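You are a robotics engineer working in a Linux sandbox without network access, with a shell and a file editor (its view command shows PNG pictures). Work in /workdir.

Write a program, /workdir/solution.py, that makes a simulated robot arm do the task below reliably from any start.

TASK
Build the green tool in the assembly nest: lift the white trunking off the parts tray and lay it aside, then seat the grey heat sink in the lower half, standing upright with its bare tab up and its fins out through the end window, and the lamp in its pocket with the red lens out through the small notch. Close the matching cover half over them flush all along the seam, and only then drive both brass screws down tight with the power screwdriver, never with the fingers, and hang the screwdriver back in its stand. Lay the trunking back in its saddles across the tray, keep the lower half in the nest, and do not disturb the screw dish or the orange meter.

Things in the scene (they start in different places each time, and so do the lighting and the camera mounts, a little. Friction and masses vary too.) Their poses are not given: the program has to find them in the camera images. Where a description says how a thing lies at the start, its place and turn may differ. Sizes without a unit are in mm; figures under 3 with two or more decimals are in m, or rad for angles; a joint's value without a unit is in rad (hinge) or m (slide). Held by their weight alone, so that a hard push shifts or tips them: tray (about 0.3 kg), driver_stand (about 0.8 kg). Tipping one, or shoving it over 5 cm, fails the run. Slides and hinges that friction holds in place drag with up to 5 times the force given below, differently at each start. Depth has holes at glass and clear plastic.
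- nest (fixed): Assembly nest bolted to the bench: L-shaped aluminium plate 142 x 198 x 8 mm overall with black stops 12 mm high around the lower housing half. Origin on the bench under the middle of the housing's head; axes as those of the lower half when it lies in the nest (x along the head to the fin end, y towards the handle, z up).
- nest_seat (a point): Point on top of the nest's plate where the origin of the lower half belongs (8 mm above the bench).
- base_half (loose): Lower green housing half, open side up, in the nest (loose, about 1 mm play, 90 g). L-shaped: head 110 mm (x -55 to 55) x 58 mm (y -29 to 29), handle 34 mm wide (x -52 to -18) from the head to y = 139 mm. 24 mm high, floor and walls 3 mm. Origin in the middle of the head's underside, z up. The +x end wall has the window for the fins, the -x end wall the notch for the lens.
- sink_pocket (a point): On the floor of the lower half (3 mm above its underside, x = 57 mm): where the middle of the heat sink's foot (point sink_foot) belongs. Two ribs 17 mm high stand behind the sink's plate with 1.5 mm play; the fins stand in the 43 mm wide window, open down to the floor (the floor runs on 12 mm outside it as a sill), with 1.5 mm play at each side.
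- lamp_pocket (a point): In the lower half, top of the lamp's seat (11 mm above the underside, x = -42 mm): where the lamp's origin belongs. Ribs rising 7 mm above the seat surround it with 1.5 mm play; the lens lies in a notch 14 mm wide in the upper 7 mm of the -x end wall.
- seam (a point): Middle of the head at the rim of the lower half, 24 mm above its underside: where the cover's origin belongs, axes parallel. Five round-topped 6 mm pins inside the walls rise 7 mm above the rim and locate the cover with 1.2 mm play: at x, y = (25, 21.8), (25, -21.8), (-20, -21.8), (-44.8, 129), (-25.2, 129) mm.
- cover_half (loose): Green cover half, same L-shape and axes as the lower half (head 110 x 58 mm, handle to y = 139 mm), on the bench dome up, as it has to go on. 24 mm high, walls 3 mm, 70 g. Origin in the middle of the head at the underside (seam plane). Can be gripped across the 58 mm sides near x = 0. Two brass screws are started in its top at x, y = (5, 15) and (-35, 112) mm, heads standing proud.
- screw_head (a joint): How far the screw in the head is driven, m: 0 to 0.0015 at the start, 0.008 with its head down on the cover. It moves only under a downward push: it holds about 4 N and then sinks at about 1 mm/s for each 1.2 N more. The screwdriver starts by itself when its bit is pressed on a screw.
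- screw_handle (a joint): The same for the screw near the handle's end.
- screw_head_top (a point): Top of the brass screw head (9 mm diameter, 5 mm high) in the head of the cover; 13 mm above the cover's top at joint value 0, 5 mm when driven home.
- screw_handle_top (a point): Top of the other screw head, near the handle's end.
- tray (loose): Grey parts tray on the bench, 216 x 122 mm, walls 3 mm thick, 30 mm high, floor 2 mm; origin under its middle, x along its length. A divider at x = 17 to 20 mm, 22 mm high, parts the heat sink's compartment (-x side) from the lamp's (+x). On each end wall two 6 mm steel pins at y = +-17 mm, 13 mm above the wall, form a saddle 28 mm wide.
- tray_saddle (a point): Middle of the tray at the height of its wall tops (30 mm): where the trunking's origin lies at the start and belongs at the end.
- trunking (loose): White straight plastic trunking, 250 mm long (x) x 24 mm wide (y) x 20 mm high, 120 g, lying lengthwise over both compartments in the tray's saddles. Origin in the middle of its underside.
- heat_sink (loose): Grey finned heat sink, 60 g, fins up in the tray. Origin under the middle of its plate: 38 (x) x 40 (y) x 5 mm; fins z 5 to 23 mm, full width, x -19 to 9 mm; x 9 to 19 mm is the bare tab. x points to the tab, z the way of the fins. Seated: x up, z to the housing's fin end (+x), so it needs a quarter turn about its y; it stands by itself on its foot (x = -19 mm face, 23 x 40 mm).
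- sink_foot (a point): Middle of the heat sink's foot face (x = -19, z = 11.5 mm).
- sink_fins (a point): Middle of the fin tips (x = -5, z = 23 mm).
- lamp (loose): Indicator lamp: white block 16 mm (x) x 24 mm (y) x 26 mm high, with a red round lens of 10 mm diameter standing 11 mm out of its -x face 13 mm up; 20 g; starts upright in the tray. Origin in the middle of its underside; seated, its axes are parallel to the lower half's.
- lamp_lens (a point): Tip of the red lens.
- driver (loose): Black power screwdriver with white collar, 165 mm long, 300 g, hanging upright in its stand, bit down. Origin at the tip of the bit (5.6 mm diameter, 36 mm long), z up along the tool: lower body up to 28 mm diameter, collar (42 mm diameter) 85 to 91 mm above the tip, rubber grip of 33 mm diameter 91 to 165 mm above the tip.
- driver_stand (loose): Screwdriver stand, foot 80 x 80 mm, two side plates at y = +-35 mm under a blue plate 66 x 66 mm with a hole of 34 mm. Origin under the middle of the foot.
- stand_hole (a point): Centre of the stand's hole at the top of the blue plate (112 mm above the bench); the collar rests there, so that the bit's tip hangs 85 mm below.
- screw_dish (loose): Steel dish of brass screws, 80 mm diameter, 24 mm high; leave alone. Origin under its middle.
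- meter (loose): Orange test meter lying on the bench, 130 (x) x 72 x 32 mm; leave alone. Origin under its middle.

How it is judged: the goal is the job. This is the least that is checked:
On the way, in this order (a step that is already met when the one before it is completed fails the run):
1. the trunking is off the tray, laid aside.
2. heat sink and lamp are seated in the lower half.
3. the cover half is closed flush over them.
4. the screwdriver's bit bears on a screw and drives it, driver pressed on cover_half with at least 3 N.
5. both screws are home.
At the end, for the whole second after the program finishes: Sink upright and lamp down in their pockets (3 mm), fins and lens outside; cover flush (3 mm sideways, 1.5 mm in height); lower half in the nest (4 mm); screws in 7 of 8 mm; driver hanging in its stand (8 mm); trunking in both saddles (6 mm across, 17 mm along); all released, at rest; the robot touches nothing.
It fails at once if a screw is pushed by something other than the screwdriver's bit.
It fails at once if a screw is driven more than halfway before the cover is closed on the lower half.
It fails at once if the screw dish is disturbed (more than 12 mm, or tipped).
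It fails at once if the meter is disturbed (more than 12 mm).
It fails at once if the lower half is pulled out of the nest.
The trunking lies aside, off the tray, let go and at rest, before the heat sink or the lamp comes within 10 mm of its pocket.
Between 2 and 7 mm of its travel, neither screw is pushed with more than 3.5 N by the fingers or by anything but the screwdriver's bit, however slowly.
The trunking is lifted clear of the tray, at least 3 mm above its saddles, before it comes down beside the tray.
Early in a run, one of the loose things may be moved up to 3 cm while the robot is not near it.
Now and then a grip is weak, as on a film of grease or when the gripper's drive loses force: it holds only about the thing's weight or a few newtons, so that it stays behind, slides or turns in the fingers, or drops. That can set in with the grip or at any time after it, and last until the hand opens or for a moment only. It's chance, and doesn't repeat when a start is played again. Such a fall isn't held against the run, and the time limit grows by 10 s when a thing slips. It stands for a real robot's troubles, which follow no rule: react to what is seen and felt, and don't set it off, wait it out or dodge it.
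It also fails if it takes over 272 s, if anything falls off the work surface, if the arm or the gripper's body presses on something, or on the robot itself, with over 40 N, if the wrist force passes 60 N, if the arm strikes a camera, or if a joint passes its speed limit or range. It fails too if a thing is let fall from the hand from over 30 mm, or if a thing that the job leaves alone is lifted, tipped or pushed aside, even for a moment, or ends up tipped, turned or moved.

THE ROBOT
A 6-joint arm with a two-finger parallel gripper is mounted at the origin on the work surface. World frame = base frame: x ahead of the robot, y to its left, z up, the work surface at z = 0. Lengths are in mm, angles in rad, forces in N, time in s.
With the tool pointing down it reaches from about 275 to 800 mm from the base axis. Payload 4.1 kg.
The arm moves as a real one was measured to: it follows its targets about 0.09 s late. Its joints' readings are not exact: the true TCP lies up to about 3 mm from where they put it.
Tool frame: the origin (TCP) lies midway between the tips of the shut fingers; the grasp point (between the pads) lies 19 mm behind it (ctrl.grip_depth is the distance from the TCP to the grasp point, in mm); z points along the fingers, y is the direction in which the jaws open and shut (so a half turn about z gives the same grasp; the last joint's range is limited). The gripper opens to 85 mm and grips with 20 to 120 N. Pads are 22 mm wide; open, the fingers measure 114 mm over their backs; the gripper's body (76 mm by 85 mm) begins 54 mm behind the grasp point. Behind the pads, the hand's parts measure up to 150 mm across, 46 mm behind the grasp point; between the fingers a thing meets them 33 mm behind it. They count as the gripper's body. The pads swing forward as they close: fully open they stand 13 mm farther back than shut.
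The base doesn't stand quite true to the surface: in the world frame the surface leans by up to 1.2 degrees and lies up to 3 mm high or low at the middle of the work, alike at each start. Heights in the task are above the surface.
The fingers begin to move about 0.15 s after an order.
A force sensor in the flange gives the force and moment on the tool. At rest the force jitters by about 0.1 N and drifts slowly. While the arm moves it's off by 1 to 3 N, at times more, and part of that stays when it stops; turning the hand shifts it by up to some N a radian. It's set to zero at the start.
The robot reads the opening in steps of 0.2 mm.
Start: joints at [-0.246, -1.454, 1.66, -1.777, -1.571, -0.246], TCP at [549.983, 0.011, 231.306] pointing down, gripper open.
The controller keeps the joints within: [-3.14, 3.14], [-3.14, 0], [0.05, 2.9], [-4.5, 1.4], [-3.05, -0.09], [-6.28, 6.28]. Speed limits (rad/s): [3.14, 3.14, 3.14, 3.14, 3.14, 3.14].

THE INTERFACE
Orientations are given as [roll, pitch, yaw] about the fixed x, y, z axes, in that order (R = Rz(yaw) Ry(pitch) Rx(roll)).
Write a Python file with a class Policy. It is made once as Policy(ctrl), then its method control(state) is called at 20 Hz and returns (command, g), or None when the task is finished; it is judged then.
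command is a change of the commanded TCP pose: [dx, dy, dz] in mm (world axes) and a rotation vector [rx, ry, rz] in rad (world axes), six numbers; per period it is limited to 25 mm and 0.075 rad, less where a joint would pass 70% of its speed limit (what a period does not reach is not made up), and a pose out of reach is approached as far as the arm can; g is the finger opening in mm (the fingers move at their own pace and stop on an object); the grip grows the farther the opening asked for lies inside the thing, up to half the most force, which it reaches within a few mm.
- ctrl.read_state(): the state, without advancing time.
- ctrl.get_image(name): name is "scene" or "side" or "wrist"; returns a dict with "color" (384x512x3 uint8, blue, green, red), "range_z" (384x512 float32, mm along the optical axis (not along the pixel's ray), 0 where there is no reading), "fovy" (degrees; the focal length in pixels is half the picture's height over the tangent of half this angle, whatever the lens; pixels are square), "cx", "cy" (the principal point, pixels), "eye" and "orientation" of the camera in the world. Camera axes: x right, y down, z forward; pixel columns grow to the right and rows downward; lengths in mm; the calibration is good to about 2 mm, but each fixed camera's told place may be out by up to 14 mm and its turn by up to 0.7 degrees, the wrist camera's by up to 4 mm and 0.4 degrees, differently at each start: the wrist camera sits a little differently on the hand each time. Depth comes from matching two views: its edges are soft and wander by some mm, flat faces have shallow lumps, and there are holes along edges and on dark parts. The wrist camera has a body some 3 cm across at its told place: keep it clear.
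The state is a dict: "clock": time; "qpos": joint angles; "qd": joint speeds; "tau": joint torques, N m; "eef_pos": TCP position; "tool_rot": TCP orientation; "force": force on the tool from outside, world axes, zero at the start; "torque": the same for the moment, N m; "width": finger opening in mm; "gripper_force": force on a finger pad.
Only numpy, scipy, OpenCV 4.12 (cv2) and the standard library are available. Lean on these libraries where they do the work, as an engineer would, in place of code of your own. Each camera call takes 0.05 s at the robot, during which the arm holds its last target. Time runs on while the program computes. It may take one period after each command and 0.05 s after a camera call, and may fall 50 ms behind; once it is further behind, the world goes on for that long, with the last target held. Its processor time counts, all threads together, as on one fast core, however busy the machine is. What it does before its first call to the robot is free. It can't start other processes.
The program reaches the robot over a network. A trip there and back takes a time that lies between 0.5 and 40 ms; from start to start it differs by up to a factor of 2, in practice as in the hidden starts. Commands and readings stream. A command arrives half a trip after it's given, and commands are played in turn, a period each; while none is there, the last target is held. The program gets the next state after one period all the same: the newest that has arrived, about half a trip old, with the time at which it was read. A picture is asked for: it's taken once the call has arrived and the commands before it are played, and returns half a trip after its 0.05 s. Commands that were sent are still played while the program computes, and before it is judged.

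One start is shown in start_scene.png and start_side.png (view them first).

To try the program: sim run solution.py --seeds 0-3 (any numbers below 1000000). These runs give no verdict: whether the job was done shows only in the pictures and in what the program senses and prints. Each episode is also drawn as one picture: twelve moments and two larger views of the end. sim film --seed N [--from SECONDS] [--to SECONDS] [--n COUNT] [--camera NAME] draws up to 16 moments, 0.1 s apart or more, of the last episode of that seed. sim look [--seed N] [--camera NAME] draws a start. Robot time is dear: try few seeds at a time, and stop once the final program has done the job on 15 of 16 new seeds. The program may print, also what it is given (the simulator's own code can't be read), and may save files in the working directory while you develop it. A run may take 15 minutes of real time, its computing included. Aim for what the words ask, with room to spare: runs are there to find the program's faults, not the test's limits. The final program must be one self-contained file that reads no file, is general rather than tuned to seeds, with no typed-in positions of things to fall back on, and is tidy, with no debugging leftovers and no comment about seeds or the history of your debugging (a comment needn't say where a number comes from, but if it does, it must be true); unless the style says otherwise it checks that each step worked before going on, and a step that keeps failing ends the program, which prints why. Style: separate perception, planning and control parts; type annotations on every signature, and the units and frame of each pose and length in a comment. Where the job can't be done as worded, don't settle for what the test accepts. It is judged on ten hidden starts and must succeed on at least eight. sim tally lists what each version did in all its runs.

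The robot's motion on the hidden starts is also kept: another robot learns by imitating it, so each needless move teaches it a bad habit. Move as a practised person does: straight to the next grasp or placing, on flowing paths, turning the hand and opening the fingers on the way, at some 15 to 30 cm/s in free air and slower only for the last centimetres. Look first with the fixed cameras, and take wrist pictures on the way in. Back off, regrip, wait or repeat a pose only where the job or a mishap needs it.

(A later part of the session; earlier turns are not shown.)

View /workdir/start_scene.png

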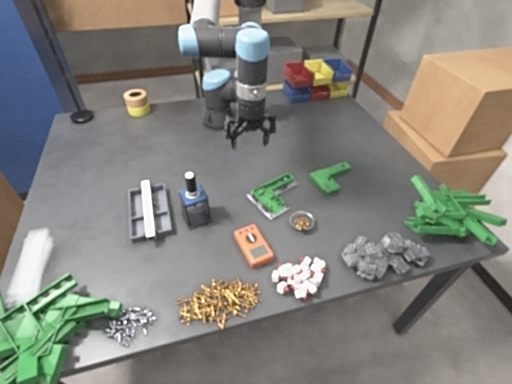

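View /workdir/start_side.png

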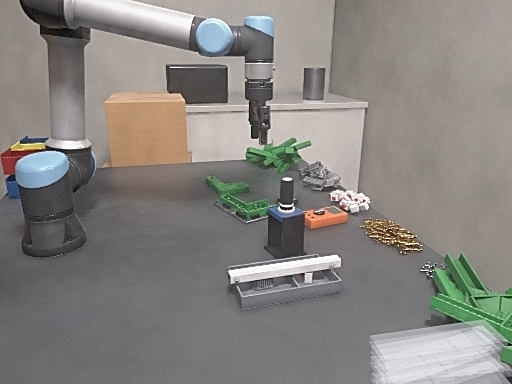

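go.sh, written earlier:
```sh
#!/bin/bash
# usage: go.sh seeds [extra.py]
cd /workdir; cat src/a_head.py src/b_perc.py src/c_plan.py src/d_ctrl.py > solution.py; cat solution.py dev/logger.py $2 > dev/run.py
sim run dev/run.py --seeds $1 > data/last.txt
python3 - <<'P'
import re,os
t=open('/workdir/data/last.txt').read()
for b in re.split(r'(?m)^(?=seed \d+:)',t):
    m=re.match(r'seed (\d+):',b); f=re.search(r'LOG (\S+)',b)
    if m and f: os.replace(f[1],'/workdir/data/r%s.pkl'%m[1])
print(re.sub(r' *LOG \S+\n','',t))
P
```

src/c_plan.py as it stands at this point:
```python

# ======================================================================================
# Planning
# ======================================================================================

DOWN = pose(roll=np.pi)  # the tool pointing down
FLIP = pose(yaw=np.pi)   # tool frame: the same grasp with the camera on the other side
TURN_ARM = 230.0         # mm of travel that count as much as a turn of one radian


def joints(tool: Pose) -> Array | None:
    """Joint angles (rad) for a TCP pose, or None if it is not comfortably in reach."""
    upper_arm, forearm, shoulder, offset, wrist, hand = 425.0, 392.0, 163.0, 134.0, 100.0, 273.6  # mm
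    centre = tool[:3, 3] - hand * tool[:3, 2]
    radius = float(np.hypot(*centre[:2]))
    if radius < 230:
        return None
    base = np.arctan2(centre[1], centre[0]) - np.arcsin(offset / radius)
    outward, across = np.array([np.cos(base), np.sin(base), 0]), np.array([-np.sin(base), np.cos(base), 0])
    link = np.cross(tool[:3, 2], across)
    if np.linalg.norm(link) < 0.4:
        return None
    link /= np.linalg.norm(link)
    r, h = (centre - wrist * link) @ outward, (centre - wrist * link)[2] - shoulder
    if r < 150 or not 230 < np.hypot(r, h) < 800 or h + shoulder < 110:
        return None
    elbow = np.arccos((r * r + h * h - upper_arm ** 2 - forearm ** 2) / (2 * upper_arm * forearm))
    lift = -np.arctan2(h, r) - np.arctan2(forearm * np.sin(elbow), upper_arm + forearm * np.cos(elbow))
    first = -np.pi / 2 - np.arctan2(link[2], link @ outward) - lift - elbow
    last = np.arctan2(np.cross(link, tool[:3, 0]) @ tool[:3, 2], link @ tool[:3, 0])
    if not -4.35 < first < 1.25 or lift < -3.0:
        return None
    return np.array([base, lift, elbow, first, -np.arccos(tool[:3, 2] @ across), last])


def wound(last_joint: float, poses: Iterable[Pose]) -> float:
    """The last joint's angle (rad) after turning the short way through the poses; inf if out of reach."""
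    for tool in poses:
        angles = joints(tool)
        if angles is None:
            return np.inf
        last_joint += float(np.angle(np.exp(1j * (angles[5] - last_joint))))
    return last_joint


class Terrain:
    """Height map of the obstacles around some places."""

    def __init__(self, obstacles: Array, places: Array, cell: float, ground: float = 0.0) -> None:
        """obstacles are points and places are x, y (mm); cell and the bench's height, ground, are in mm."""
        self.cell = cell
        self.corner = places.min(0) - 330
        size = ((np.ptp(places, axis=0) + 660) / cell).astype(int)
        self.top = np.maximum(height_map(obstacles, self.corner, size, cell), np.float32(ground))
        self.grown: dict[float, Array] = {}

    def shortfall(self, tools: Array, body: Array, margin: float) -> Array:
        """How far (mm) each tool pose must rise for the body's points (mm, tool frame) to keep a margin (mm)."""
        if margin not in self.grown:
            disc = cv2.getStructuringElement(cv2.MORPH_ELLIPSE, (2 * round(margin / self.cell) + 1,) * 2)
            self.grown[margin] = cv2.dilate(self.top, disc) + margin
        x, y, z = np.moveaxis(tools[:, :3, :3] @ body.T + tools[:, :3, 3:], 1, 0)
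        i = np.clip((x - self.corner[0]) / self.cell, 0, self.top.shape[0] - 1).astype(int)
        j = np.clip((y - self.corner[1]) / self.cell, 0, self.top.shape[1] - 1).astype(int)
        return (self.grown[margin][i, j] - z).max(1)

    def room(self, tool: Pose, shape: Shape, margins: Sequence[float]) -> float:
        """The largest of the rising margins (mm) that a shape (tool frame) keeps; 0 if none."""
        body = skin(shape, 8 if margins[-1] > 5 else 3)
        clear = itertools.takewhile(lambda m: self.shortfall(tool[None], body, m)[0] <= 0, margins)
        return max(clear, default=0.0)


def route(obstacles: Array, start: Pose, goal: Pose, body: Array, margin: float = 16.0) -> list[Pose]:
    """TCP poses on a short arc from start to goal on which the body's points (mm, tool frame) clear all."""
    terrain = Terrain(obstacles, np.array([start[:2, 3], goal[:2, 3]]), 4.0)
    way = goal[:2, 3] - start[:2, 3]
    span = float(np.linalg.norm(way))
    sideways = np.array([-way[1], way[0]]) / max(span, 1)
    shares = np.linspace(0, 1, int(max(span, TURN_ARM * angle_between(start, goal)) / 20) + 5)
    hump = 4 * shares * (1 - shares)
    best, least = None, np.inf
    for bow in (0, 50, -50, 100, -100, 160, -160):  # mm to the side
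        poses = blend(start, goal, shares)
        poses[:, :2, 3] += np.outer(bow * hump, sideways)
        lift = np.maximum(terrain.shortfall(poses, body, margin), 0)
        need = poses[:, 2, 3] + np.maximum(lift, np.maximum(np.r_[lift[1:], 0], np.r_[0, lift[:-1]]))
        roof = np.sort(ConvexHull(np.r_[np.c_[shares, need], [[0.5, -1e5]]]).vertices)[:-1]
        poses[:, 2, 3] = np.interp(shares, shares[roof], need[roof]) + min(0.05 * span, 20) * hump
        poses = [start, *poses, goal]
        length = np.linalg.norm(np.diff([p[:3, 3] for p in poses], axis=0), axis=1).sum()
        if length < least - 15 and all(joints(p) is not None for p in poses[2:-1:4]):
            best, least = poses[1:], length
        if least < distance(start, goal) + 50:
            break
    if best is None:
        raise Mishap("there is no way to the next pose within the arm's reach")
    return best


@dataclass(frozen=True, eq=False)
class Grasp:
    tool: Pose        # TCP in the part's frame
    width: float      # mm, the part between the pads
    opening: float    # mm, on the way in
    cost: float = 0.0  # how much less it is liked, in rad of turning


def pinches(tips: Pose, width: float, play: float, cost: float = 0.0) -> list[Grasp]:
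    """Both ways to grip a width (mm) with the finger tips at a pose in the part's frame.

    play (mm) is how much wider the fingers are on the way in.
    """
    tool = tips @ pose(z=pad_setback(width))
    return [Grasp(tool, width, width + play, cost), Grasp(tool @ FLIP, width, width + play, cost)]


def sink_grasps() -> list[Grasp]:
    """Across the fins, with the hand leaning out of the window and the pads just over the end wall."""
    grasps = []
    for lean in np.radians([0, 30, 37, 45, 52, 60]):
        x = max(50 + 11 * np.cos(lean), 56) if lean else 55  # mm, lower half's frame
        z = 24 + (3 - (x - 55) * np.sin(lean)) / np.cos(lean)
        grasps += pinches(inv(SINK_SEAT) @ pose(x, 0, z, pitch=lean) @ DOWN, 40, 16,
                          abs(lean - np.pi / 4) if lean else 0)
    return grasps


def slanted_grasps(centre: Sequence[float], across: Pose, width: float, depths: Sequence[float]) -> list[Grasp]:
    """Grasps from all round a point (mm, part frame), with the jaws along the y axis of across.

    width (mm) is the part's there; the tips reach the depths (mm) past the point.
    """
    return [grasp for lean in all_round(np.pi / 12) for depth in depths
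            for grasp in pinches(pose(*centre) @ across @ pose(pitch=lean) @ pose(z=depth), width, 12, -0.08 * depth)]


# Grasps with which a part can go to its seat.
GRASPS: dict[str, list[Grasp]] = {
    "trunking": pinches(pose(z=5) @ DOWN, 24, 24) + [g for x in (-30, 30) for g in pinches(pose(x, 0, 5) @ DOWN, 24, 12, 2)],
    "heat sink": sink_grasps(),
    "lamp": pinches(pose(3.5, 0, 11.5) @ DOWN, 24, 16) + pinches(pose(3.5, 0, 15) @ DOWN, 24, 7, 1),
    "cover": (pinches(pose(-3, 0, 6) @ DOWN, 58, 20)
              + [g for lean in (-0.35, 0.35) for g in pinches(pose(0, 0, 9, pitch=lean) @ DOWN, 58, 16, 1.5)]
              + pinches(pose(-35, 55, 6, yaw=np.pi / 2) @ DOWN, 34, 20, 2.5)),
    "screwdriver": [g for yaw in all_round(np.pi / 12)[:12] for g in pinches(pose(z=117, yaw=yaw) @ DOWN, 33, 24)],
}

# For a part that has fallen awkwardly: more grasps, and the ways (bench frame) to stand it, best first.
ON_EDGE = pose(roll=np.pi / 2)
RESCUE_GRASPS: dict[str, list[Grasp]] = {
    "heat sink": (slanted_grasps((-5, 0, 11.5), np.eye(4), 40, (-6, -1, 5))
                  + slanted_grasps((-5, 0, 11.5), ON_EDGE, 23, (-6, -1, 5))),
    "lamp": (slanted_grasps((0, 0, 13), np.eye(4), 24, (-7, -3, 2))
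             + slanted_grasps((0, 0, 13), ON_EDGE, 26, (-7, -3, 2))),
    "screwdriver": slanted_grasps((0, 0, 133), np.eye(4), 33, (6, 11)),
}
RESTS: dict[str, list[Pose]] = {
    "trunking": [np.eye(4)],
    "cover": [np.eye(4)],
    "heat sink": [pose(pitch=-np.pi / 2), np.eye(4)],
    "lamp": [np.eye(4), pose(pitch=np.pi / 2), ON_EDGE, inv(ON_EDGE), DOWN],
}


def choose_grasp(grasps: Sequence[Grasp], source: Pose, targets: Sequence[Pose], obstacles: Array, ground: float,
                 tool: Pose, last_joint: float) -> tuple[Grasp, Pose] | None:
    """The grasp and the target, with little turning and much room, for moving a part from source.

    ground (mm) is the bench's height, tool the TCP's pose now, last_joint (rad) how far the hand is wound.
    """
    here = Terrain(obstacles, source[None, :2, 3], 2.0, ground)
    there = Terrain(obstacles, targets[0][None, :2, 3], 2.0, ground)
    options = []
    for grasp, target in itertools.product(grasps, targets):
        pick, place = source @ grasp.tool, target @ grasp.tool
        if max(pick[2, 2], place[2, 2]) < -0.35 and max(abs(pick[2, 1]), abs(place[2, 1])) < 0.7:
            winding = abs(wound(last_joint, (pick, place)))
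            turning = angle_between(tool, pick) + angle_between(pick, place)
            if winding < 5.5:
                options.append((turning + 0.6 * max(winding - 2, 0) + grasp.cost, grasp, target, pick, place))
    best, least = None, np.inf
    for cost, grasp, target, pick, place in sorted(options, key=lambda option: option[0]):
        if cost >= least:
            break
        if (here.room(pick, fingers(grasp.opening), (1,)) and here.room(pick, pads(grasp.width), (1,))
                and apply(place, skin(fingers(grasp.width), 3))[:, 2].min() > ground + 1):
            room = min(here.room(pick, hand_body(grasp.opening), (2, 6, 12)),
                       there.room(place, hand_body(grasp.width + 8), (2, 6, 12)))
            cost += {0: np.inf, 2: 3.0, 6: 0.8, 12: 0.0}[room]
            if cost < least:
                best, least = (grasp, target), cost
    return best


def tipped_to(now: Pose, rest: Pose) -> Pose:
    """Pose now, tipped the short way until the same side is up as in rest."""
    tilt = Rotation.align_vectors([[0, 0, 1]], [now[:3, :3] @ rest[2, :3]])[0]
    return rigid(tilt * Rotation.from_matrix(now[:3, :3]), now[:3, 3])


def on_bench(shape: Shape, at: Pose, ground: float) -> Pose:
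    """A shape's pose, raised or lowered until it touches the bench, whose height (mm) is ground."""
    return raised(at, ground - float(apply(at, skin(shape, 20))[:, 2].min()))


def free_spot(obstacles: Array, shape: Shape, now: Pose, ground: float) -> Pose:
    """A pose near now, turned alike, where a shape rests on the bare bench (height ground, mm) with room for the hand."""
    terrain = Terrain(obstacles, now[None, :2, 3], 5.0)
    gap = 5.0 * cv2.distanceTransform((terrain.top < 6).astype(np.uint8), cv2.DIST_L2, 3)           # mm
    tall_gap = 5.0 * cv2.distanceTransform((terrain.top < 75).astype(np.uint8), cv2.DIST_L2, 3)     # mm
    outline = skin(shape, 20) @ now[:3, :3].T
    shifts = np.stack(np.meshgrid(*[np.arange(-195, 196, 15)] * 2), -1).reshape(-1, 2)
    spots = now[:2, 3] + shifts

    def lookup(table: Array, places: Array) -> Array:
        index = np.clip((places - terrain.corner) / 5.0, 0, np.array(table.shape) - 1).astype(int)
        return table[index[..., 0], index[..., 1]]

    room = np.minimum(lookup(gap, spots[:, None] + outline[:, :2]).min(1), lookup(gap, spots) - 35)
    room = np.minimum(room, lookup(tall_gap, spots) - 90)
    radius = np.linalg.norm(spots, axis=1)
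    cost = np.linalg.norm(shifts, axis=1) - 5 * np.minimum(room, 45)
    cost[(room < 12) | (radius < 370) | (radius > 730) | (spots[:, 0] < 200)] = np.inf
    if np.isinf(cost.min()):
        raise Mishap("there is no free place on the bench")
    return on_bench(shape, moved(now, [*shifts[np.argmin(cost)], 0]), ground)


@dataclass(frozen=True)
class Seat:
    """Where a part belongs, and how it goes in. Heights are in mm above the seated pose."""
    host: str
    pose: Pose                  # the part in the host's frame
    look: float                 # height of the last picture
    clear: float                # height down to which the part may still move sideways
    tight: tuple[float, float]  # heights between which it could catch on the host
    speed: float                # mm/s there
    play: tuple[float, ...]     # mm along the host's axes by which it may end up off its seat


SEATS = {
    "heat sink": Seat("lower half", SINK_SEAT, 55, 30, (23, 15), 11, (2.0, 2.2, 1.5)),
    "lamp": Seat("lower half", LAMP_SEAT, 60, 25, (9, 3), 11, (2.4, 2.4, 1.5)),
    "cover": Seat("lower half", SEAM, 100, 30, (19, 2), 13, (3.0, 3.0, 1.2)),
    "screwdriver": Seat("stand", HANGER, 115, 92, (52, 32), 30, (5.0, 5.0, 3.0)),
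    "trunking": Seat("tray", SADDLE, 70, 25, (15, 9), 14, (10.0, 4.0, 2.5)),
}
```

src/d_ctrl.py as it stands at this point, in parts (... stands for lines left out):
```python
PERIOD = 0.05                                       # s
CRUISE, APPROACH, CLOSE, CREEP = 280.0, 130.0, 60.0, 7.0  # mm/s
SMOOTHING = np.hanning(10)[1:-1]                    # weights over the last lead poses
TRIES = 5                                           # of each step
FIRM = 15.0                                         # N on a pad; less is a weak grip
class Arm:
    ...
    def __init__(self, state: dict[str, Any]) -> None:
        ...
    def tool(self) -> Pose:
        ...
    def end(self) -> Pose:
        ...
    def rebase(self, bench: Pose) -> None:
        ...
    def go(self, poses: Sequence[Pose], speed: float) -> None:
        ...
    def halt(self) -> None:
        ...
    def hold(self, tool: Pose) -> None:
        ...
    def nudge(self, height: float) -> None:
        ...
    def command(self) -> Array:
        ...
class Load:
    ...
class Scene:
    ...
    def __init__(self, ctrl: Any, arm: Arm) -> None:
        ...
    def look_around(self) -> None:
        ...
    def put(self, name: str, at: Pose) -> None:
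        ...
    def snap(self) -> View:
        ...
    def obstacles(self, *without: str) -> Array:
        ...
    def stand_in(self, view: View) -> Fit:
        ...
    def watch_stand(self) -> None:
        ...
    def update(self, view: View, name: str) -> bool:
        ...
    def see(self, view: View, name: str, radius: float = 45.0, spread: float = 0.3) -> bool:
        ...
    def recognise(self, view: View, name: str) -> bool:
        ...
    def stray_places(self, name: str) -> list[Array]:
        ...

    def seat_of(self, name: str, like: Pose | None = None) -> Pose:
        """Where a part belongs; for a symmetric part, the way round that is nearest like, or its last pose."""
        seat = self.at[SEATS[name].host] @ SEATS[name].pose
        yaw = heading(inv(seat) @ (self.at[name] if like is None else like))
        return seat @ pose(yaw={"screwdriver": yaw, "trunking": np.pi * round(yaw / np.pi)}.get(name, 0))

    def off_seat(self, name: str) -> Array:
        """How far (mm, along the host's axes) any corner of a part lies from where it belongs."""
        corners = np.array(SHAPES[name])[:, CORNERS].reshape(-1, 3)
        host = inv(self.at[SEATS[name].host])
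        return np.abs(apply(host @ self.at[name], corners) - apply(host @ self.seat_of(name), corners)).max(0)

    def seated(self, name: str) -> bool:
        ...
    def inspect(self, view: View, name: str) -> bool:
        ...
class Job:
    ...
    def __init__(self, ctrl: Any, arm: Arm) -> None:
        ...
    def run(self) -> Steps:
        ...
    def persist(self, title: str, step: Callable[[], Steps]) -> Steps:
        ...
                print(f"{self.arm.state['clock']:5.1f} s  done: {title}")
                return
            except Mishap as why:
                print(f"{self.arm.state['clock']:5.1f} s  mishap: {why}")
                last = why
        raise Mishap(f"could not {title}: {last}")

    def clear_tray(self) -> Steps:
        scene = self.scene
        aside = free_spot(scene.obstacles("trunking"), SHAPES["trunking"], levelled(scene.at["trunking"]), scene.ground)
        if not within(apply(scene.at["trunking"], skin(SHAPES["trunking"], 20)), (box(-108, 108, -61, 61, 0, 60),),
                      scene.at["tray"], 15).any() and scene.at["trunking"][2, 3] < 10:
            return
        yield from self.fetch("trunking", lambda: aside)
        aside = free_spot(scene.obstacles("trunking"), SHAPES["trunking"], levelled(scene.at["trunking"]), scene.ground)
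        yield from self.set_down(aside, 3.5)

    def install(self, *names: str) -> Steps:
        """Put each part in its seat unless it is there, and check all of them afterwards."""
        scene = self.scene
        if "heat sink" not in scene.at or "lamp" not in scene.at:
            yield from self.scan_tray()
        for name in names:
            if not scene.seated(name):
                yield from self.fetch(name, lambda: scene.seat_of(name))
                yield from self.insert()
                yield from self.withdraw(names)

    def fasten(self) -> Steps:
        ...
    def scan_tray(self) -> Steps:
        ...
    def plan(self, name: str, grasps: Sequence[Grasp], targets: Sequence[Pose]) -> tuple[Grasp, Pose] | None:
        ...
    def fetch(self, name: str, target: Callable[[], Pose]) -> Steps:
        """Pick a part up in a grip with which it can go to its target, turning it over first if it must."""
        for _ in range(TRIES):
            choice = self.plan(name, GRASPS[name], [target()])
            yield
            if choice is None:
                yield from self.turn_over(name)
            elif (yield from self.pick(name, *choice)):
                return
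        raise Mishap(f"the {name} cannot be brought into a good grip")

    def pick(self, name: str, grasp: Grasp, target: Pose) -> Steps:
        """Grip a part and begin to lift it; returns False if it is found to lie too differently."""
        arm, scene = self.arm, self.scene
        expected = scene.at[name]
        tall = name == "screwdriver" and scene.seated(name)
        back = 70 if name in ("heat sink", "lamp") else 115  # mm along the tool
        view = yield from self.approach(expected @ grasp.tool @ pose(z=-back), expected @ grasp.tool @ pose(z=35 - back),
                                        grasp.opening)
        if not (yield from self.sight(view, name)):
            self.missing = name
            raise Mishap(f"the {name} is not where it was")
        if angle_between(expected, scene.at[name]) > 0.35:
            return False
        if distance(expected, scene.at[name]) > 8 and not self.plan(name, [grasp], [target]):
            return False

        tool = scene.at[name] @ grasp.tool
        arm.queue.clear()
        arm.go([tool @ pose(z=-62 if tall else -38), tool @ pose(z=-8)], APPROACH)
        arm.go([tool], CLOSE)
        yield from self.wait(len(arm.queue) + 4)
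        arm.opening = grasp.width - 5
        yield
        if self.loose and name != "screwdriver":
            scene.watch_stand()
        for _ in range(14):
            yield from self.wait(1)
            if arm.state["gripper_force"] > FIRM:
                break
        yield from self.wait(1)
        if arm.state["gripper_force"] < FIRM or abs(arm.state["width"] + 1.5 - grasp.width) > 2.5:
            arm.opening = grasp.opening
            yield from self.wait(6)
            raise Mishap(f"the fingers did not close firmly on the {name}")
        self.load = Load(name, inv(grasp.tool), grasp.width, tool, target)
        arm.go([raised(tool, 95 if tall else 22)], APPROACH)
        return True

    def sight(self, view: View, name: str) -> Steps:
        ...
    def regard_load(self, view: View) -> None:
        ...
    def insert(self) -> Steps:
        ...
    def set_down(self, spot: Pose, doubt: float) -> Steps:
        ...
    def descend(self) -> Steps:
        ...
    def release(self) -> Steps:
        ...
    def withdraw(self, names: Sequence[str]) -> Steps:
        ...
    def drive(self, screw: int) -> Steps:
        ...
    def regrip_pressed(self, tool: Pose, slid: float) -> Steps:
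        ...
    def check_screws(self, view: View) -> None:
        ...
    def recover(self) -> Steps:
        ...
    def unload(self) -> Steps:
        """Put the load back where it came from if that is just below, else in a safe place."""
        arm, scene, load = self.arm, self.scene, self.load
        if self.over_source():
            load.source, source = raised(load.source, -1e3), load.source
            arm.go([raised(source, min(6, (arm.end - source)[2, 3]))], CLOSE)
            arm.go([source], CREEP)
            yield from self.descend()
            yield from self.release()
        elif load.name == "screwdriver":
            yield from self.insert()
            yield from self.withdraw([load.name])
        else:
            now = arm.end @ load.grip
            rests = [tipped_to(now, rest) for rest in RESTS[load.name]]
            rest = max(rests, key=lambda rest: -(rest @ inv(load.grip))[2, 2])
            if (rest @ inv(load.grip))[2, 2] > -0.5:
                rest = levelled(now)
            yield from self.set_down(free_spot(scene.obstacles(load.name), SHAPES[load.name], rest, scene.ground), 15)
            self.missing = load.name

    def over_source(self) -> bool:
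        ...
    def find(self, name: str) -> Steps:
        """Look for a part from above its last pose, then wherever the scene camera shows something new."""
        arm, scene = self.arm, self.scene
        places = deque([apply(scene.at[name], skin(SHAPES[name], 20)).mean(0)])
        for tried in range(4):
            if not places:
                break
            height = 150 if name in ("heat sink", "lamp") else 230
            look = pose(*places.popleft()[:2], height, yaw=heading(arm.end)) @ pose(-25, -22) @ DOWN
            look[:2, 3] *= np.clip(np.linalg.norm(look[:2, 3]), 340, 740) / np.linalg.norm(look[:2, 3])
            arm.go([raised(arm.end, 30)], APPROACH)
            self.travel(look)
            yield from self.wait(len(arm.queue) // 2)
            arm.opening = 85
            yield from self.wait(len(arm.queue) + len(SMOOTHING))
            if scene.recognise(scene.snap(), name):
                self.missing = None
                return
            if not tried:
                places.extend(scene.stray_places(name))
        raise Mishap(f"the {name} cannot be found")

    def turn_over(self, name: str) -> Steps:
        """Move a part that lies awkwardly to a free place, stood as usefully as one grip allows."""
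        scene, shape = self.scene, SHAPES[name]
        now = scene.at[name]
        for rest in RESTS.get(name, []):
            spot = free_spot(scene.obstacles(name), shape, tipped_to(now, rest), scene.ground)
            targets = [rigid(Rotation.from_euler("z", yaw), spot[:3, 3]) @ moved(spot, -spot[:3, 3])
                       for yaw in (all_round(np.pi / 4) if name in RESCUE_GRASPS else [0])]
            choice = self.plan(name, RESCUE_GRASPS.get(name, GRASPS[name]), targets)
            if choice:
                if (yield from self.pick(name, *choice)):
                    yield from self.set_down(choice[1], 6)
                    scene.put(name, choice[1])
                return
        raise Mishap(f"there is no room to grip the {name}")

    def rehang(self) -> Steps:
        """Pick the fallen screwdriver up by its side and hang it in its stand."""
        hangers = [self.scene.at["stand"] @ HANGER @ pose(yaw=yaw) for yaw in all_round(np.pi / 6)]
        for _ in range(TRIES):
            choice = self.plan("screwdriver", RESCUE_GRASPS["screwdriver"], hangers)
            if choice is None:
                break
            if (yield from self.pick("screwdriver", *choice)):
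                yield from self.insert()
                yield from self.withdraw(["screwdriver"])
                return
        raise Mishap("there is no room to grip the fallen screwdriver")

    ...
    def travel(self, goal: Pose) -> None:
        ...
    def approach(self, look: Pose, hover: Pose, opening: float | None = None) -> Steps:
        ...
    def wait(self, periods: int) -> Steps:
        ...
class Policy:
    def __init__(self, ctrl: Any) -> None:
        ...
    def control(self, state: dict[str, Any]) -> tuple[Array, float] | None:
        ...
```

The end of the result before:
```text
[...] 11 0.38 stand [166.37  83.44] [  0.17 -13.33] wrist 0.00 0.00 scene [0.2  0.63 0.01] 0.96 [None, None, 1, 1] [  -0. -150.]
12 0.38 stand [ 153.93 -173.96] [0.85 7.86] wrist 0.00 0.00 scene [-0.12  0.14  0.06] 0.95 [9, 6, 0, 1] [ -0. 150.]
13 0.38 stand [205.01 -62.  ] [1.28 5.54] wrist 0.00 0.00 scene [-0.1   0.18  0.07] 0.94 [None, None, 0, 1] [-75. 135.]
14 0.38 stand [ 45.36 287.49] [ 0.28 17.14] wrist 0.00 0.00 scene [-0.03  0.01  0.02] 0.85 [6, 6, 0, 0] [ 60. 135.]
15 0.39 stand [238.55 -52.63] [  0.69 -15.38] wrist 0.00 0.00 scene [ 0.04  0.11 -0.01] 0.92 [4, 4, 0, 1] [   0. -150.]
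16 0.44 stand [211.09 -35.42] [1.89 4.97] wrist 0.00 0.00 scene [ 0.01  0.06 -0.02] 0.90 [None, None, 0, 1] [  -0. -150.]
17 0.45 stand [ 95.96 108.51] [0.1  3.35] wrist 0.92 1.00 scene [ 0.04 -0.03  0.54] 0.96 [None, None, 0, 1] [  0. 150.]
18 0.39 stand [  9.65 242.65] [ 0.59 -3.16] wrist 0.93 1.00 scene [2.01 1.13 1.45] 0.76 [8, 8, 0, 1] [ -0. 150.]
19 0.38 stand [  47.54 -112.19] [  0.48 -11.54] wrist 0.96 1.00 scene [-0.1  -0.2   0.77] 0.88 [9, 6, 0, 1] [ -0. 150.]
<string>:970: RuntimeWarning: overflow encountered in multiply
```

```bash
cd /workdir; cat src/a_head.py src/b_perc.py src/c_plan.py src/d_ctrl.py | sed -n 970p; python3 - <<'E'
p='src/c_plan.py'; s=open(p).read()
s=s.replace('''def free_spot(obstacles: Array, shape: Shape, now: Pose, ground: float) -> Pose:
    """A pose near now, turned alike, where a shape rests on the bare bench (height ground, mm) with room for the hand."""''','''def free_spot(obstacles: Array, shape: Shape, now: Pose, bound_for: Pose, ground: float) -> Pose:
    """A pose on the bare bench (height ground, mm), turned like now, with room for a shape and the hand.

    It lies as nearly as may be on the way from now to bound_for.
    """''')
s=s.replace("lookup(gap, spots) - 35)","lookup(gap, spots) - 25)")
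s=s.replace("cost = np.linalg.norm(shifts, axis=1) - 5 * np.minimum(room, 45)","cost = np.linalg.norm(shifts, axis=1) + np.linalg.norm(spots - bound_for[:2, 3], axis=1) - 8 * np.minimum(room, 45)")
s=s.replace("    gap = 5.0 * cv2.distanceTransform((terrain.top < 6).astype(np.uint8), cv2.DIST_L2, 3)           # mm\n    tall_gap = 5.0 * cv2.distanceTransform((terrain.top < 75).astype(np.uint8), cv2.DIST_L2, 3)     # mm\n",
"    gap, tall_gap = (  # mm to the nearest thing, and to the nearest tall one\n        5.0 * cv2.distanceTransform((terrain.top < height).astype(np.uint8), cv2.DIST_L2, 3).clip(max=1000)\n        for height in (6, 75))\n")
s=s.replace('''    "heat sink": (slanted_grasps((-5, 0, 11.5), np.eye(4), 40, (-6, -1, 5))''','''    "heat sink": (GRASPS["heat sink"] + slanted_grasps((-5, 0, 11.5), np.eye(4), 40, (-6, -1, 5))''')
s=s.replace("width, 12, -0.08 * depth)]","width, 12, 1 - 0.08 * depth)]")
open(p,'w').write(s)
p='src/d_ctrl.py'; s=open(p).read()
a=s.index('    def clear_tray'); b=s.index('    def install')
s=s[:a]+'''    def clear_tray(self) -> Steps:
        scene = self.scene
        bar = apply(scene.at["trunking"], skin(SHAPES["trunking"], 20))
        if bar[:, 2].max() > 30 or within(bar, SHAPES["tray"], scene.at["tray"], 15).any():
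            yield from self.fetch("trunking", lambda: scene.spot_for("trunking", levelled(scene.at["trunking"])))
            yield from self.set_down(scene.spot_for("trunking", levelled(scene.at["trunking"])), 3.5)

'''+s[b:]
s=s.replace('''    def off_seat(''','''    def spot_for(self, name: str, like: Pose) -> Pose:
        """A free place on the bench for a part, turned as in like, on its way from there to its seat."""
        return free_spot(self.obstacles(name), SHAPES[name], like, self.seat_of(name), self.ground)

    def off_seat(''')
s=s.replace("free_spot(scene.obstacles(load.name), SHAPES[load.name], rest, scene.ground)","scene.spot_for(load.name, rest)")
a=s.index('    def turn_over'); b=s.index('    def rehang')
s=s[:a]+'''    def turn_over(self, name: str) -> Steps:
        """Move a part that no one grip can take to its seat to a free place, stood as usefully as can be."""
        arm, scene = self.arm, self.scene
        obstacles = scene.obstacles(name)
        for rest in RESTS[name]:
            spot = scene.spot_for(name, tipped_to(scene.at[name], rest))
            targets = [moved(pose(yaw=yaw) @ moved(spot, -spot[:3, 3]), spot[:3, 3]) for yaw in all_round(np.pi / 4)]
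            yield
            choice = first_grasp(RESCUE_GRASPS.get(name, GRASPS[name]), GRASPS[name], scene.at[name], targets,
                                 scene.seat_of(name), obstacles, scene.ground, arm.end, arm.state["qpos"][5])
            if choice:
                yield
                if (yield from self.pick(name, *choice)):
                    yield from self.set_down(on_bench(SHAPES[name], choice[1], scene.ground), 4)
                return
        raise Mishap(f"there is no room to grip the {name}")

'''+s[b:]
open(p,'w').write(s)

# planner as a class, so that the height maps are built once per decision
p='src/c_plan.py'; s=open(p).read()
a=s.index('def choose_grasp'); b=s.index('def tipped_to')
s=s[:a]+'''@dataclass(frozen=True, eq=False)
class Choice:
    grasp: Grasp
    target: Pose  # where the part is put with it
    cost: float   # rad of turning, or what counts as much


class GraspPlanner:
    """Chooses grasps that need little turning and leave the hand room."""

    def __init__(self, obstacles: Array, ground: float, tool: Pose, last_joint: float) -> None:
        """ground (mm) is the bench's height, tool the TCP's pose now, last_joint (rad) how far it is wound."""
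        self.obstacles, self.ground, self.tool, self.last_joint = obstacles, ground, tool, last_joint
        self.terrains: dict[tuple[float, ...], Terrain] = {}

    def around(self, at: Pose) -> Terrain:
        place = tuple(at[:2, 3].round())
        if place not in self.terrains:
            self.terrains[place] = Terrain(self.obstacles, np.array([place]), 2.0, self.ground)
        return self.terrains[place]

    def choose(self, grasps: Sequence[Grasp], source: Pose, targets: Sequence[Pose],
               extra: Sequence[float] | None = None) -> Choice | None:
        """The best way to move a part from source to one of the targets, which may have extra costs."""
        tools = np.array([grasp.tool for grasp in grasps])
        picks, places = source @ tools, np.array(targets)[:, None] @ tools

        def turning(a: Array, b: Array) -> Array:
            return np.arccos(np.clip(((a[..., :3, :3] * b[..., :3, :3]).sum((-1, -2)) - 1) / 2, -1, 1))

        def overhand(tools: Array) -> Array:
            return (tools[..., 2, 2] < -0.35) & (np.abs(tools[..., 2, 1]) < 0.7)

        costs = turning(self.tool, picks) + turning(picks, places) + [grasp.cost for grasp in grasps]
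        costs = np.where(overhand(picks) & overhand(places), costs + np.reshape(extra or 0, (-1, 1)), np.inf)
        best, least = None, np.inf
        for t, g in zip(*np.unravel_index(np.argsort(costs, axis=None), costs.shape)):
            if costs[t, g] >= least:
                break
            cost = costs[t, g] + self.penalty(grasps[g], picks[g], places[t, g], source, targets[t])
            if cost < least:
                best, least = Choice(grasps[g], targets[t], cost), cost
        return best

    def penalty(self, grasp: Grasp, pick: Pose, place: Pose, source: Pose, target: Pose) -> float:
        """What winding the hand up, or little room for it, adds to a grasp's cost; inf if it cannot be done."""
        here = self.around(source)
        if (apply(place, skin(fingers(grasp.width), 3))[:, 2].min() < self.ground + 1
                or not here.room(pick, fingers(grasp.opening) + pads(grasp.width), (1,))):
            return np.inf
        winding = abs(wound(self.last_joint, (pick, place)))
        if winding > 5.5:
            return np.inf
        room = min(here.room(pick, hand_body(grasp.opening), (2, 6, 12)),
                   self.around(target).room(place, hand_body(grasp.width + 8), (2, 6, 12)))
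        return 0.6 * max(winding - 2, 0) + {0: np.inf, 2: 3.0, 6: 0.8, 12: 0.0}[room]

    def onward(self, grasps: Sequence[Grasp], source: Pose, seat: Pose) -> float:
        """The cost of taking a part on from source to its seat; large if no one grip can."""
        choice = self.choose(grasps, source, [seat])
        return 2 * choice.cost if choice else 30.0


'''+s[b:]
s=s.replace("return 2 * choice.cost if choice else 30.0","return choice.cost if choice else 20.0")
open(p,'w').write(s)
p='src/d_ctrl.py'; s=open(p).read()
a=s.index('    def plan('); b=s.index('    def fetch')
s=s[:a]+'''    def planner(self, name: str) -> GraspPlanner:
        return GraspPlanner(self.scene.obstacles(name), self.scene.ground, self.arm.end, self.arm.state["qpos"][5])

'''+s[b:]
s=s.replace("choice = self.plan(name, GRASPS[name], [target()])","choice = self.planner(name).choose(GRASPS[name], self.scene.at[name], [target()])")
s=s.replace("self.pick(name, *choice)","self.pick(name, choice)").replace('self.pick("screwdriver", *choice)','self.pick("screwdriver", choice)')
s=s.replace("def pick(self, name: str, grasp: Grasp, target: Pose) -> Steps:","def pick(self, name: str, choice: Choice) -> Steps:")
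s=s.replace("        arm, scene = self.arm, self.scene\n        expected","        arm, scene, grasp = self.arm, self.scene, choice.grasp\n        expected")
s=s.replace("not self.plan(name, [grasp], [target])","not self.planner(name).choose([grasp], scene.at[name], [choice.target])")
s=s.replace("grasp.width, tool, target)","grasp.width, tool, choice.target)")
s=s.replace('self.plan("screwdriver", RESCUE_GRASPS["screwdriver"], hangers)','self.planner("screwdriver").choose(RESCUE_GRASPS["screwdriver"], self.scene.at["screwdriver"], hangers)')
s=s.replace('''        arm, scene = self.arm, self.scene
        obstacles = scene.obstacles(name)
''','''        scene, planner = self.scene, self.planner(name)
''')
s=s.replace('''            choice = first_grasp(RESCUE_GRASPS.get(name, GRASPS[name]), GRASPS[name], scene.at[name], targets,
                                 scene.seat_of(name), obstacles, scene.ground, arm.end, arm.state["qpos"][5])
''','''            onward = [planner.onward(GRASPS[name], target, scene.seat_of(name, target)) for target in targets]
            yield
            choice = planner.choose(RESCUE_GRASPS.get(name, GRASPS[name]), scene.at[name], targets, onward)
''').replace("choice[1]","choice.target")
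open(p,'w').write(s)
E
time dev/go.sh 2,9,16,17
```

```text
    tall_gap = 5.0 * cv2.distanceTransform((terrain.top < 75).astype(np.uint8), cv2.DIST_L2, 3)     # mm
seed 2: ran (40.46 s, 2.47 s of it while the program computed)
  peaks (forces smoothed over 0.04 s; joint_speed as a share of its limit): {'wrist_N': 5.28, 'joint_speed': 0.61}
  printed:
          see trunking True [-13.93   4.69  -1.02  -0.45] 0.96/0.99 ground -0.7
          touch [-1.54  0.71  5.89] left 0 z -0.9
      5.6 s  done: lay the trunking aside
          see heat sink True [ 1.06  9.75 -0.01 85.91] 0.97/1.00 ground -0.7
          see lamp True [  6.51  -0.96   0.07 -26.48] 0.84/1.00 ground -0.3
          see heat sink True [ 0.82  1.11 -0.72  0.33] 0.91/1.00 ground -1.4
          t=11.30 grip force 17.5 width 39.3 heat sink
          t=11.40 grip force 41.0 width 37.4 heat sink
          upd lower half True [-1.04  1.33 -0.39 -0.2 ] 0.91/0.59
          hold heat sink [-5.27  5.21 -4.55] 0.94/0.91
     12.1 s  mishap: the heat sink has shifted in the fingers
          touch [ 0.01 -0.14  4.42] left 0 z -1.6
          identify heat sink 2327 [ 600.11 -104.78   -0.63   -0.92    0.8   175.22] 0.74
          identify heat sink 290 [0. 0. 0. 0. 0. 0.] 0.0
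          identify heat sink 6121 [0. 0. 0. 0. 0. 0.] 0.0
          RECOGNISE heat sink True [ 599.83 -105.04   -0.6     0.      0.    175.21]
          see heat sink True [-1.14 -0.43 -0.95  0.51] 0.90/1.00 ground -0.9
          upd lower half True [-0.16 -0.09  0.1  -0.07] 0.90/0.60
          hold heat sink [-0.37  0.91  1.02] 0.93/0.94
          touch None left 0 z 28.9
          upd lower half True [-0.2  -0.26 -0.14 -0.23] 0.92/0.74
          INSPECT heat sink True [ 1.17  0.57 -0.75  0.   -0.    0.51] [1.35 0.78 0.75] 0.95/0.89
     25.7 s  done: seat the heat sink
          see lamp True [ 0.28 -0.62 -0.03 -0.48] 0.94/1.00 ground -0.9
          t=28.77 grip force 21.2 width 23.5 lamp
     28.8 s  mishap: the grip on the lamp is weak
     29.0 s  mishap: the lamp slipped out of the fingers
          t=29.02 grip force 0.0 width 19.0 None
          identify lamp 935 [ 625.51 -245.17    1.03    0.31   -3.72  -32.03] 0.77
          identify lamp 6659 [0. 0. 0. 0. 0. 0.] 0.0
          identify lamp 2033 [0. 0. 0. 0. 0. 0.] 0.0
          RECOGNISE lamp True [ 624.15 -244.46    0.79    0.      0.    -32.51]
          see lamp True [-0.37 -0.48 -0.02  0.22] 0.98/1.00 ground -0.7
          upd lower half True [-0.7   0.01  0.1   0.42] 0.85/0.67
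          hold lamp [-0.25  0.38  0.  ] 0.94/0.92
          touch [-1.48  0.34  4.65] left 0 z 18.2
          upd lower half True [ 0.63 -0.2   0.01 -0.08] 0.89/0.73
          INSPECT lamp True [-0.56  0.18 -0.23  0.    0.    1.28] [0.83 0.37 0.23] 0.91/1.00
          upd lower half True [ 0.01 -0.   -0.01 -0.01] 0.88/0.72
          INSPECT heat sink False [ -3.85  10.49 -14.46  -0.    -0.   -22.17] [13.1  11.97 14.46] 0.32/0.42
     37.1 s  mishap: the heat sink is not properly in its seat
          upd lower half True [ 0.31 -0.28 -0.01  0.02] 0.93/0.90
          identify heat sink 1303 [525.37 -44.82  28.25 174.92 -84.21   0.42] 0.65
          identify heat sink 438 [508.83 -21.38   2.62   1.47 -14.77 -96.36] 0.36
          identify heat sink 291 [506.98 -66.06   0.94  -0.   -22.79  89.76] 0.4
          RECOGNISE heat sink True [525.37 -44.82  28.25 174.92 -84.21   0.42]
     39.1 s  mishap: there is no way to the next pose within the arm's reach
     39.1 s  mishap: there is no way to the next pose within the arm's reach
    Stopped: could not seat the lamp: there is no way to the next pose within the arm's reach.
seed 9: ran (67.03 s, 0.29 s of it while the program computed)
  peaks (forces smoothed over 0.04 s; joint_speed as a share of its limit): {'wrist_N': 26.91, 'joint_speed': 0.45}
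  printed:
          see trunking True [-14.66   2.88  -0.84   0.34] 0.95/0.98 ground -0.4
          touch [-1.59  1.06  7.79] left 0 z -0.4
      5.6 s  done: lay the trunking aside
          see heat sink True [ 5.85 11.26 -0.03 99.22] 0.97/1.00 ground -0.0
          see lamp True [ 6.95  4.67  0.11 29.34] 0.95/1.00 ground 0.5
          see heat sink True [ 0.33  0.06 -0.26 -0.56] 0.94/1.00 ground -0.2
          upd lower half True [-1.48  0.86 -1.69 -0.2 ] 0.96/0.97
          hold heat sink [0.07 1.26 0.99] 0.95/0.97
          touch [0.07 0.29 4.94] left 0 z 28.0
          upd lower half True [ 0.23 -0.32  0.53  0.03] 0.88/0.56
          INSPECT heat sink True [ 1.07  0.35 -0.58 -0.   -0.    1.18] [1.49 0.83 0.58] 0.91/1.00
     16.0 s  done: seat the heat sink
          see lamp True [ 1.28 -0.07 -0.77 -0.29] 0.99/1.00 ground -1.0
          upd lower half True [0.89 0.37 0.49 0.3 ] 0.91/0.96
          hold lamp [-0.58  0.62 -0.  ] 0.89/0.81
          touch [-1.52  0.32  4.42] left 0 z 17.7
          upd lower half True [-0.27 -0.55 -0.06  0.  ] 0.94/0.86
          INSPECT lamp True [ 0.52  0.73 -0.19  0.    0.    1.48] [0.83 0.94 0.19] 0.93/1.00
          upd lower half True [-0.   -0.02  0.   -0.  ] 0.94/0.86
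          INSPECT heat sink True [ 1.24  0.4  -0.37  0.    0.    0.54] [1.43 0.62 0.37] 0.96/1.00
     24.1 s  done: seat the lamp
          see cover True [19.99 11.95 -0.63  0.51] 0.96/1.00 ground -0.7
     27.1 s  mishap: the hand ran into something
          see cover True [-0.66 -0.61 -0.31  0.13] 0.96/0.96 ground -1.0
     29.3 s  mishap: the hand ran into something
          see cover True [-0.21  0.02 -0.01  0.05] 0.96/0.96 ground -1.0
     31.5 s  mishap: the hand ran into something
          see cover True [-0.43 -0.06  0.   -0.07] 0.95/0.96 ground -0.9
     33.8 s  mishap: the hand ran into something
          see cover True [-0.28 -0.06  0.01  0.05] 0.95/0.96 ground -1.0
          upd lower half True [ 1.13 -0.5   0.39  0.12] 0.87/0.27
          hold cover [-0.48  0.89  0.17] 0.96/0.71
          touch None left 0 z 30.6
          INSPECT cover True [ 0.55  0.31 -0.2  -0.02 -0.09  0.24] [0.67 0.54 0.33] 0.95/0.88
     41.7 s  done: close the cover
          upd stand False [0. 0. 0. 0.] 0.30/0.84
          INSPECT screwdriver True [ 0.11 -0.22  0.31  0.    0.    0.  ] [0.11 0.22 0.31] 0.96/1.00
          hold screwdriver [-1.19  0.74 -0.17] 0.95/0.84
          screw 1 -0.52
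          hold screwdriver [-0.5   0.02 -0.2 ] 0.95/0.84
          screw 0 0.27
          screw 1 -0.48
          upd stand False [0. 0. 0. 0.] 0.25/0.94
          hold screwdriver [ 0.3  -0.04  0.12] 0.96/0.84
          touch [-0.02  0.57  4.54] left 0 z 26.3
          upd stand False [0. 0. 0. 0.] 0.32/0.84
          INSPECT screwdriver True [ 0.37 -0.39  0.13  0.    0.   -0.  ] [0.37 0.39 0.13] 0.95/1.00
     58.2 s  done: drive the screws and hang the screwdriver
          see trunking True [-2.87  0.98 -0.09 -0.12] 0.95/0.98 ground 0.1
          hold trunking [ 0.42  0.86 -0.04] 0.93/0.84
          touch [-0.9   0.64  4.32] left 0 z 28.6
          INSPECT trunking True [ 0.6   0.82 -0.22  0.    0.   -0.  ] [0.6  0.83 0.22] 0.94/0.82
     65.2 s  done: lay the trunking back
seed 16: ran (70.99 s, 1.16 s of it while the program computed)
  peaks (forces smoothed over 0.04 s; joint_speed as a share of its limit): {'wrist_N': 27.32, 'joint_speed': 0.43}
  printed:
    /workdir/dev/run.py:1776: UserWarning: Gimbal lock detected. Setting third angle to zero since it is not possible to uniquely determine all angles.
      old = s.at.get(n); r = f(s, view, n, *a); after(s, n, old, r); return r
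          see trunking True [-2.72  1.84 -0.28  1.53] 0.96/0.88 ground -0.0
          touch [-1.34 -1.02  4.88] left 0 z 0.2
      6.1 s  done: lay the trunking aside
          see heat sink True [-3.34  1.14  0.08 81.42] 1.00/1.00 ground 0.2
          see lamp True [-1.86  6.26 -0.02 12.12] 0.98/1.00 ground 0.4
          see heat sink True [ 0.32  0.23 -0.43  5.27] 0.78/1.00 ground -0.4
          touch [ 0.99 -0.68  4.49] left 0 z 20.3
          see heat sink True [ 0.77 -0.89 -2.02  0.42] 0.95/1.00 ground -0.4
          upd lower half True [-0.76 -0.63 -0.76  0.06] 0.92/1.00
          hold heat sink [-0.18  0.72 -0.36] 0.95/0.97
          touch [-1.09  0.18  5.17] left 0 z 29.1
          upd lower half True [-0.1  -0.13  0.04 -0.01] 0.92/0.94
          INSPECT heat sink True [-0.12  0.03 -0.04 -0.   -0.    0.09] [0.16 0.07 0.04] 0.91/1.00
     20.6 s  done: seat the heat sink
          see lamp True [-0.1  -0.53  0.1  -0.23] 0.99/1.00 ground 0.6
          upd lower half True [-0.2   0.52  0.24 -0.02] 0.91/0.71
          hold lamp [ 0.09  0.32 -0.  ] 0.92/0.93
          touch [-1.85  1.59  8.67] left 0 z 18.2
          upd lower half True [-0.19 -0.14  0.06 -0.02] 0.88/0.74
          INSPECT lamp True [ 0.43 -0.39 -0.17  0.    0.    2.37] [0.94 1.16 0.17] 0.92/1.00
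          upd lower half True [-0.01  0.01  0.02  0.  ] 0.89/0.74
          INSPECT heat sink False [-1.67  4.82 -7.06 -0.   -0.   -7.79] [4.59 5.01 7.06] 0.58/0.38
     29.3 s  mishap: the heat sink is not properly in its seat
          upd lower half True [ 0.72 -0.16 -0.15  0.02] 0.93/0.89
          identify heat sink 1344 [ 525.85 -142.98   28.94  169.51  -85.17   15.91] 0.74
          identify heat sink 457 [ 505.55 -122.39    2.78   -0.04  -13.96  -84.04] 0.37
          identify heat sink 337 [ 511.78 -166.72    1.78   -0.75  -19.23  100.06] 0.4
          RECOGNISE heat sink True [ 527.23 -142.68   28.8  -174.71  -90.      0.  ]
     30.4 s  done: seat the lamp
          see cover True [-9.05 -3.14 -0.5  -0.42] 0.96/1.00 ground -0.4
     34.1 s  mishap: the hand ran into something
          see cover True [-0.4   0.39 -0.    0.01] 0.96/1.00 ground -0.4
     36.4 s  mishap: the hand ran into something
          see cover True [-0.26  0.4   0.02 -0.1 ] 0.97/1.00 ground -0.4
          t=39.77 grip force 22.1 width 57.6 cover
          t=39.88 grip force 70.0 width 56.4 cover
          upd lower half False [0. 0. 0. 0.] 0.81/0.17
          hold cover [-1.15  2.57 -4.24] 0.97/0.92
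          touch [-1.33 -0.28  4.21] left 0 z 31.3
          INSPECT cover True [ 0.1   0.07 -0.12  0.01 -0.01 -0.31] [0.85 0.37 0.13] 0.97/1.00
     43.9 s  done: close the cover
          upd stand True [0.42 0.19 0.02 0.53] 0.85/0.74
          INSPECT screwdriver True [1.2  0.57 0.37 0.   0.   0.  ] [1.2  0.57 0.37] 0.95/1.00
          hold screwdriver [-1.3   0.27 -0.46] 0.95/0.87
          screw 1 0.22
          hold screwdriver [-0.25 -0.04 -0.11] 0.95/0.87
          screw 0 0.08
          screw 1 0.33
          upd stand True [-0.1  -0.41 -0.01 -0.88] 0.85/0.72
          hold screwdriver [-0.14  0.1  -0.04] 0.94/0.87
          touch [-0.91  0.41  4.73] left 0 z 27.4
          upd stand True [ 0.07  0.09 -0.05  0.8 ] 0.84/0.70
          INSPECT screwdriver True [0.93 0.11 0.43 0.   0.   0.  ] [0.93 0.11 0.43] 0.96/1.00
     61.0 s  done: drive the screws and hang the screwdriver
          see trunking True [ 3.69 -0.12 -0.33 -0.04] 0.97/1.00 ground 0.4
          hold trunking [ 0.37  0.55 -0.18] 0.94/0.87
          touch [-1.84 -0.76  7.2 ] left 0 z 29.3
          INSPECT trunking True [-0.22 -0.4  -0.12  0.    0.   -0.07] [0.23 0.56 0.12] 0.95/0.87
     69.2 s  done: lay the trunking back
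seed 17: ran (65.36 s, 0.57 s of it while the program computed)
  peaks (forces smoothed over 0.04 s; joint_speed as a share of its limit): {'wrist_N': 42.38, 'joint_speed': 0.49}
  printed:
          see trunking True [-0.48 -2.53 -0.05  2.18] 0.94/0.93 ground 0.1
      3.7 s  mishap: the grip on the trunking is weak
          t=3.68 grip force 13.5 width 23.6 trunking
      4.0 s  mishap: the trunking slipped out of the fingers
          t=3.98 grip force 0.0 width 19.0 None
      4.1 s  mishap: the hand ran into something
      4.2 s  mishap: the hand ran into something
          identify trunking 6968 [508.2  298.62  50.13 178.57  -0.01   2.16] 0.76
          identify trunking 175 [0. 0. 0. 0. 0. 0.] 0.0
          RECOGNISE trunking True [508.2  298.6   30.14  -0.     0.     2.17]
          see trunking True [-10.6   -0.17  -0.22  -0.02] 0.94/0.96 ground 0.1
          touch [-1.41 -0.26  6.38] left 0 z 0.4
     10.3 s  done: lay the trunking aside
          see heat sink True [-0.64  1.39  0.08 99.36] 0.98/1.00 ground 0.6
          see lamp True [ 4.99 -2.07 -0.01 -8.02] 0.97/1.00 ground 0.8
          see heat sink True [-0.78  0.38 -0.33 -0.16] 0.94/1.00 ground 0.5
          touch [ 0.1  -0.09  5.11] left 0 z 19.4
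          see heat sink True [ 0.69 -0.05 -0.69  0.82] 0.94/1.00 ground -0.1
          upd lower half True [-0.42  0.06 -0.34 -0.05] 0.96/0.36
          hold heat sink [-0.    0.55 -0.65] 0.96/0.96
          touch [-0.72 -0.01  4.97] left 0 z 29.3
          upd lower half True [-0.13 -0.12  0.   -0.07] 0.96/0.34
          INSPECT heat sink True [ 0.55  0.25 -0.24 -0.   -0.   -0.08] [0.58 0.25 0.24] 0.95/1.00
     24.8 s  done: seat the heat sink
          see lamp True [ 0.12 -0.61 -0.12 -2.13] 0.95/1.00 ground 0.1
          upd lower half True [0.03 0.49 0.12 0.11] 0.95/0.89
          hold lamp [ 0.48  0.16 -0.  ] 0.91/0.85
          touch [-1.7   1.08  7.49] left 0 z 18.7
          upd lower half True [-0.11 -0.13  0.    0.01] 0.94/0.86
          INSPECT lamp True [0.13 0.57 0.12 0.   0.   1.69] [0.49 0.82 0.12] 0.95/1.00
          upd lower half True [-0. -0.  0. -0.] 0.94/0.86
          INSPECT heat sink True [ 0.41  0.29 -0.26 -0.   -0.   -0.31] [0.52 0.29 0.26] 0.94/1.00
     32.6 s  done: seat the lamp
          see cover True [-1.97 -8.92 -0.31 -2.9 ] 0.96/1.00 ground -0.3
          upd lower half True [ 0.17 -0.15  0.1   0.05] 0.88/0.43
          hold cover [-0.4   0.58  0.12] 0.98/0.69
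          touch [-1.58  0.27  7.38] left 0 z 31.5
          INSPECT cover True [ 0.62 -0.12 -0.03 -0.   -0.07  0.23] [0.74 0.34 0.1 ] 0.96/0.87
     40.7 s  done: close the cover
          upd stand True [-0.16 -0.13 -0.04  0.04] 0.91/0.63
          INSPECT screwdriver True [0.75 0.51 0.52 0.   0.   0.  ] [0.75 0.51 0.52] 0.95/1.00
          hold screwdriver [-0.84  0.23 -0.24] 0.95/0.85
          screw 1 0.16
          hold screwdriver [ 0.21 -0.    0.09] 0.96/0.84
          screw 0 -0.02
          screw 1 -0.19
          upd stand True [ 0.2   0.16  0.01 -0.21] 0.88/0.93
          hold screwdriver [-0.23  0.03 -0.09] 0.95/0.85
          touch [-0.44  0.63  4.57] left 0 z 27.6
          upd stand True [-0.2   0.42  0.06  1.16] 0.86/0.68
          INSPECT screwdriver True [ 0.47 -0.16  0.45  0.    0.    0.  ] [0.47 0.16 0.45] 0.96/1.00
     56.5 s  done: drive the screws and hang the screwdriver
          see trunking True [-8.72 -0.35 -0.15  0.06] 0.97/0.86 ground 0.7
          hold trunking [ 0.37  0.43 -0.12] 0.95/0.84
          touch [-1.13 -0.62  5.81] left 0 z 29.7
          INSPECT trunking True [-0.78  0.49 -0.08 -0.    0.   -0.1 ] [0.8  0.71 0.08] 0.95/0.83
     63.5 s  done: lay the trunking back
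seed 2 drawn, picture: /workdir/pics/film_32_2.png
seed 9 drawn, picture: /workdir/pics/film_32_9.png
seed 16 drawn, picture: /workdir/pics/film_32_16.png
seed 17 drawn, picture: /workdir/pics/film_32_17.png
4 run


real	1m47.100s
user	0m0.067s
sys	0m0.015s
```

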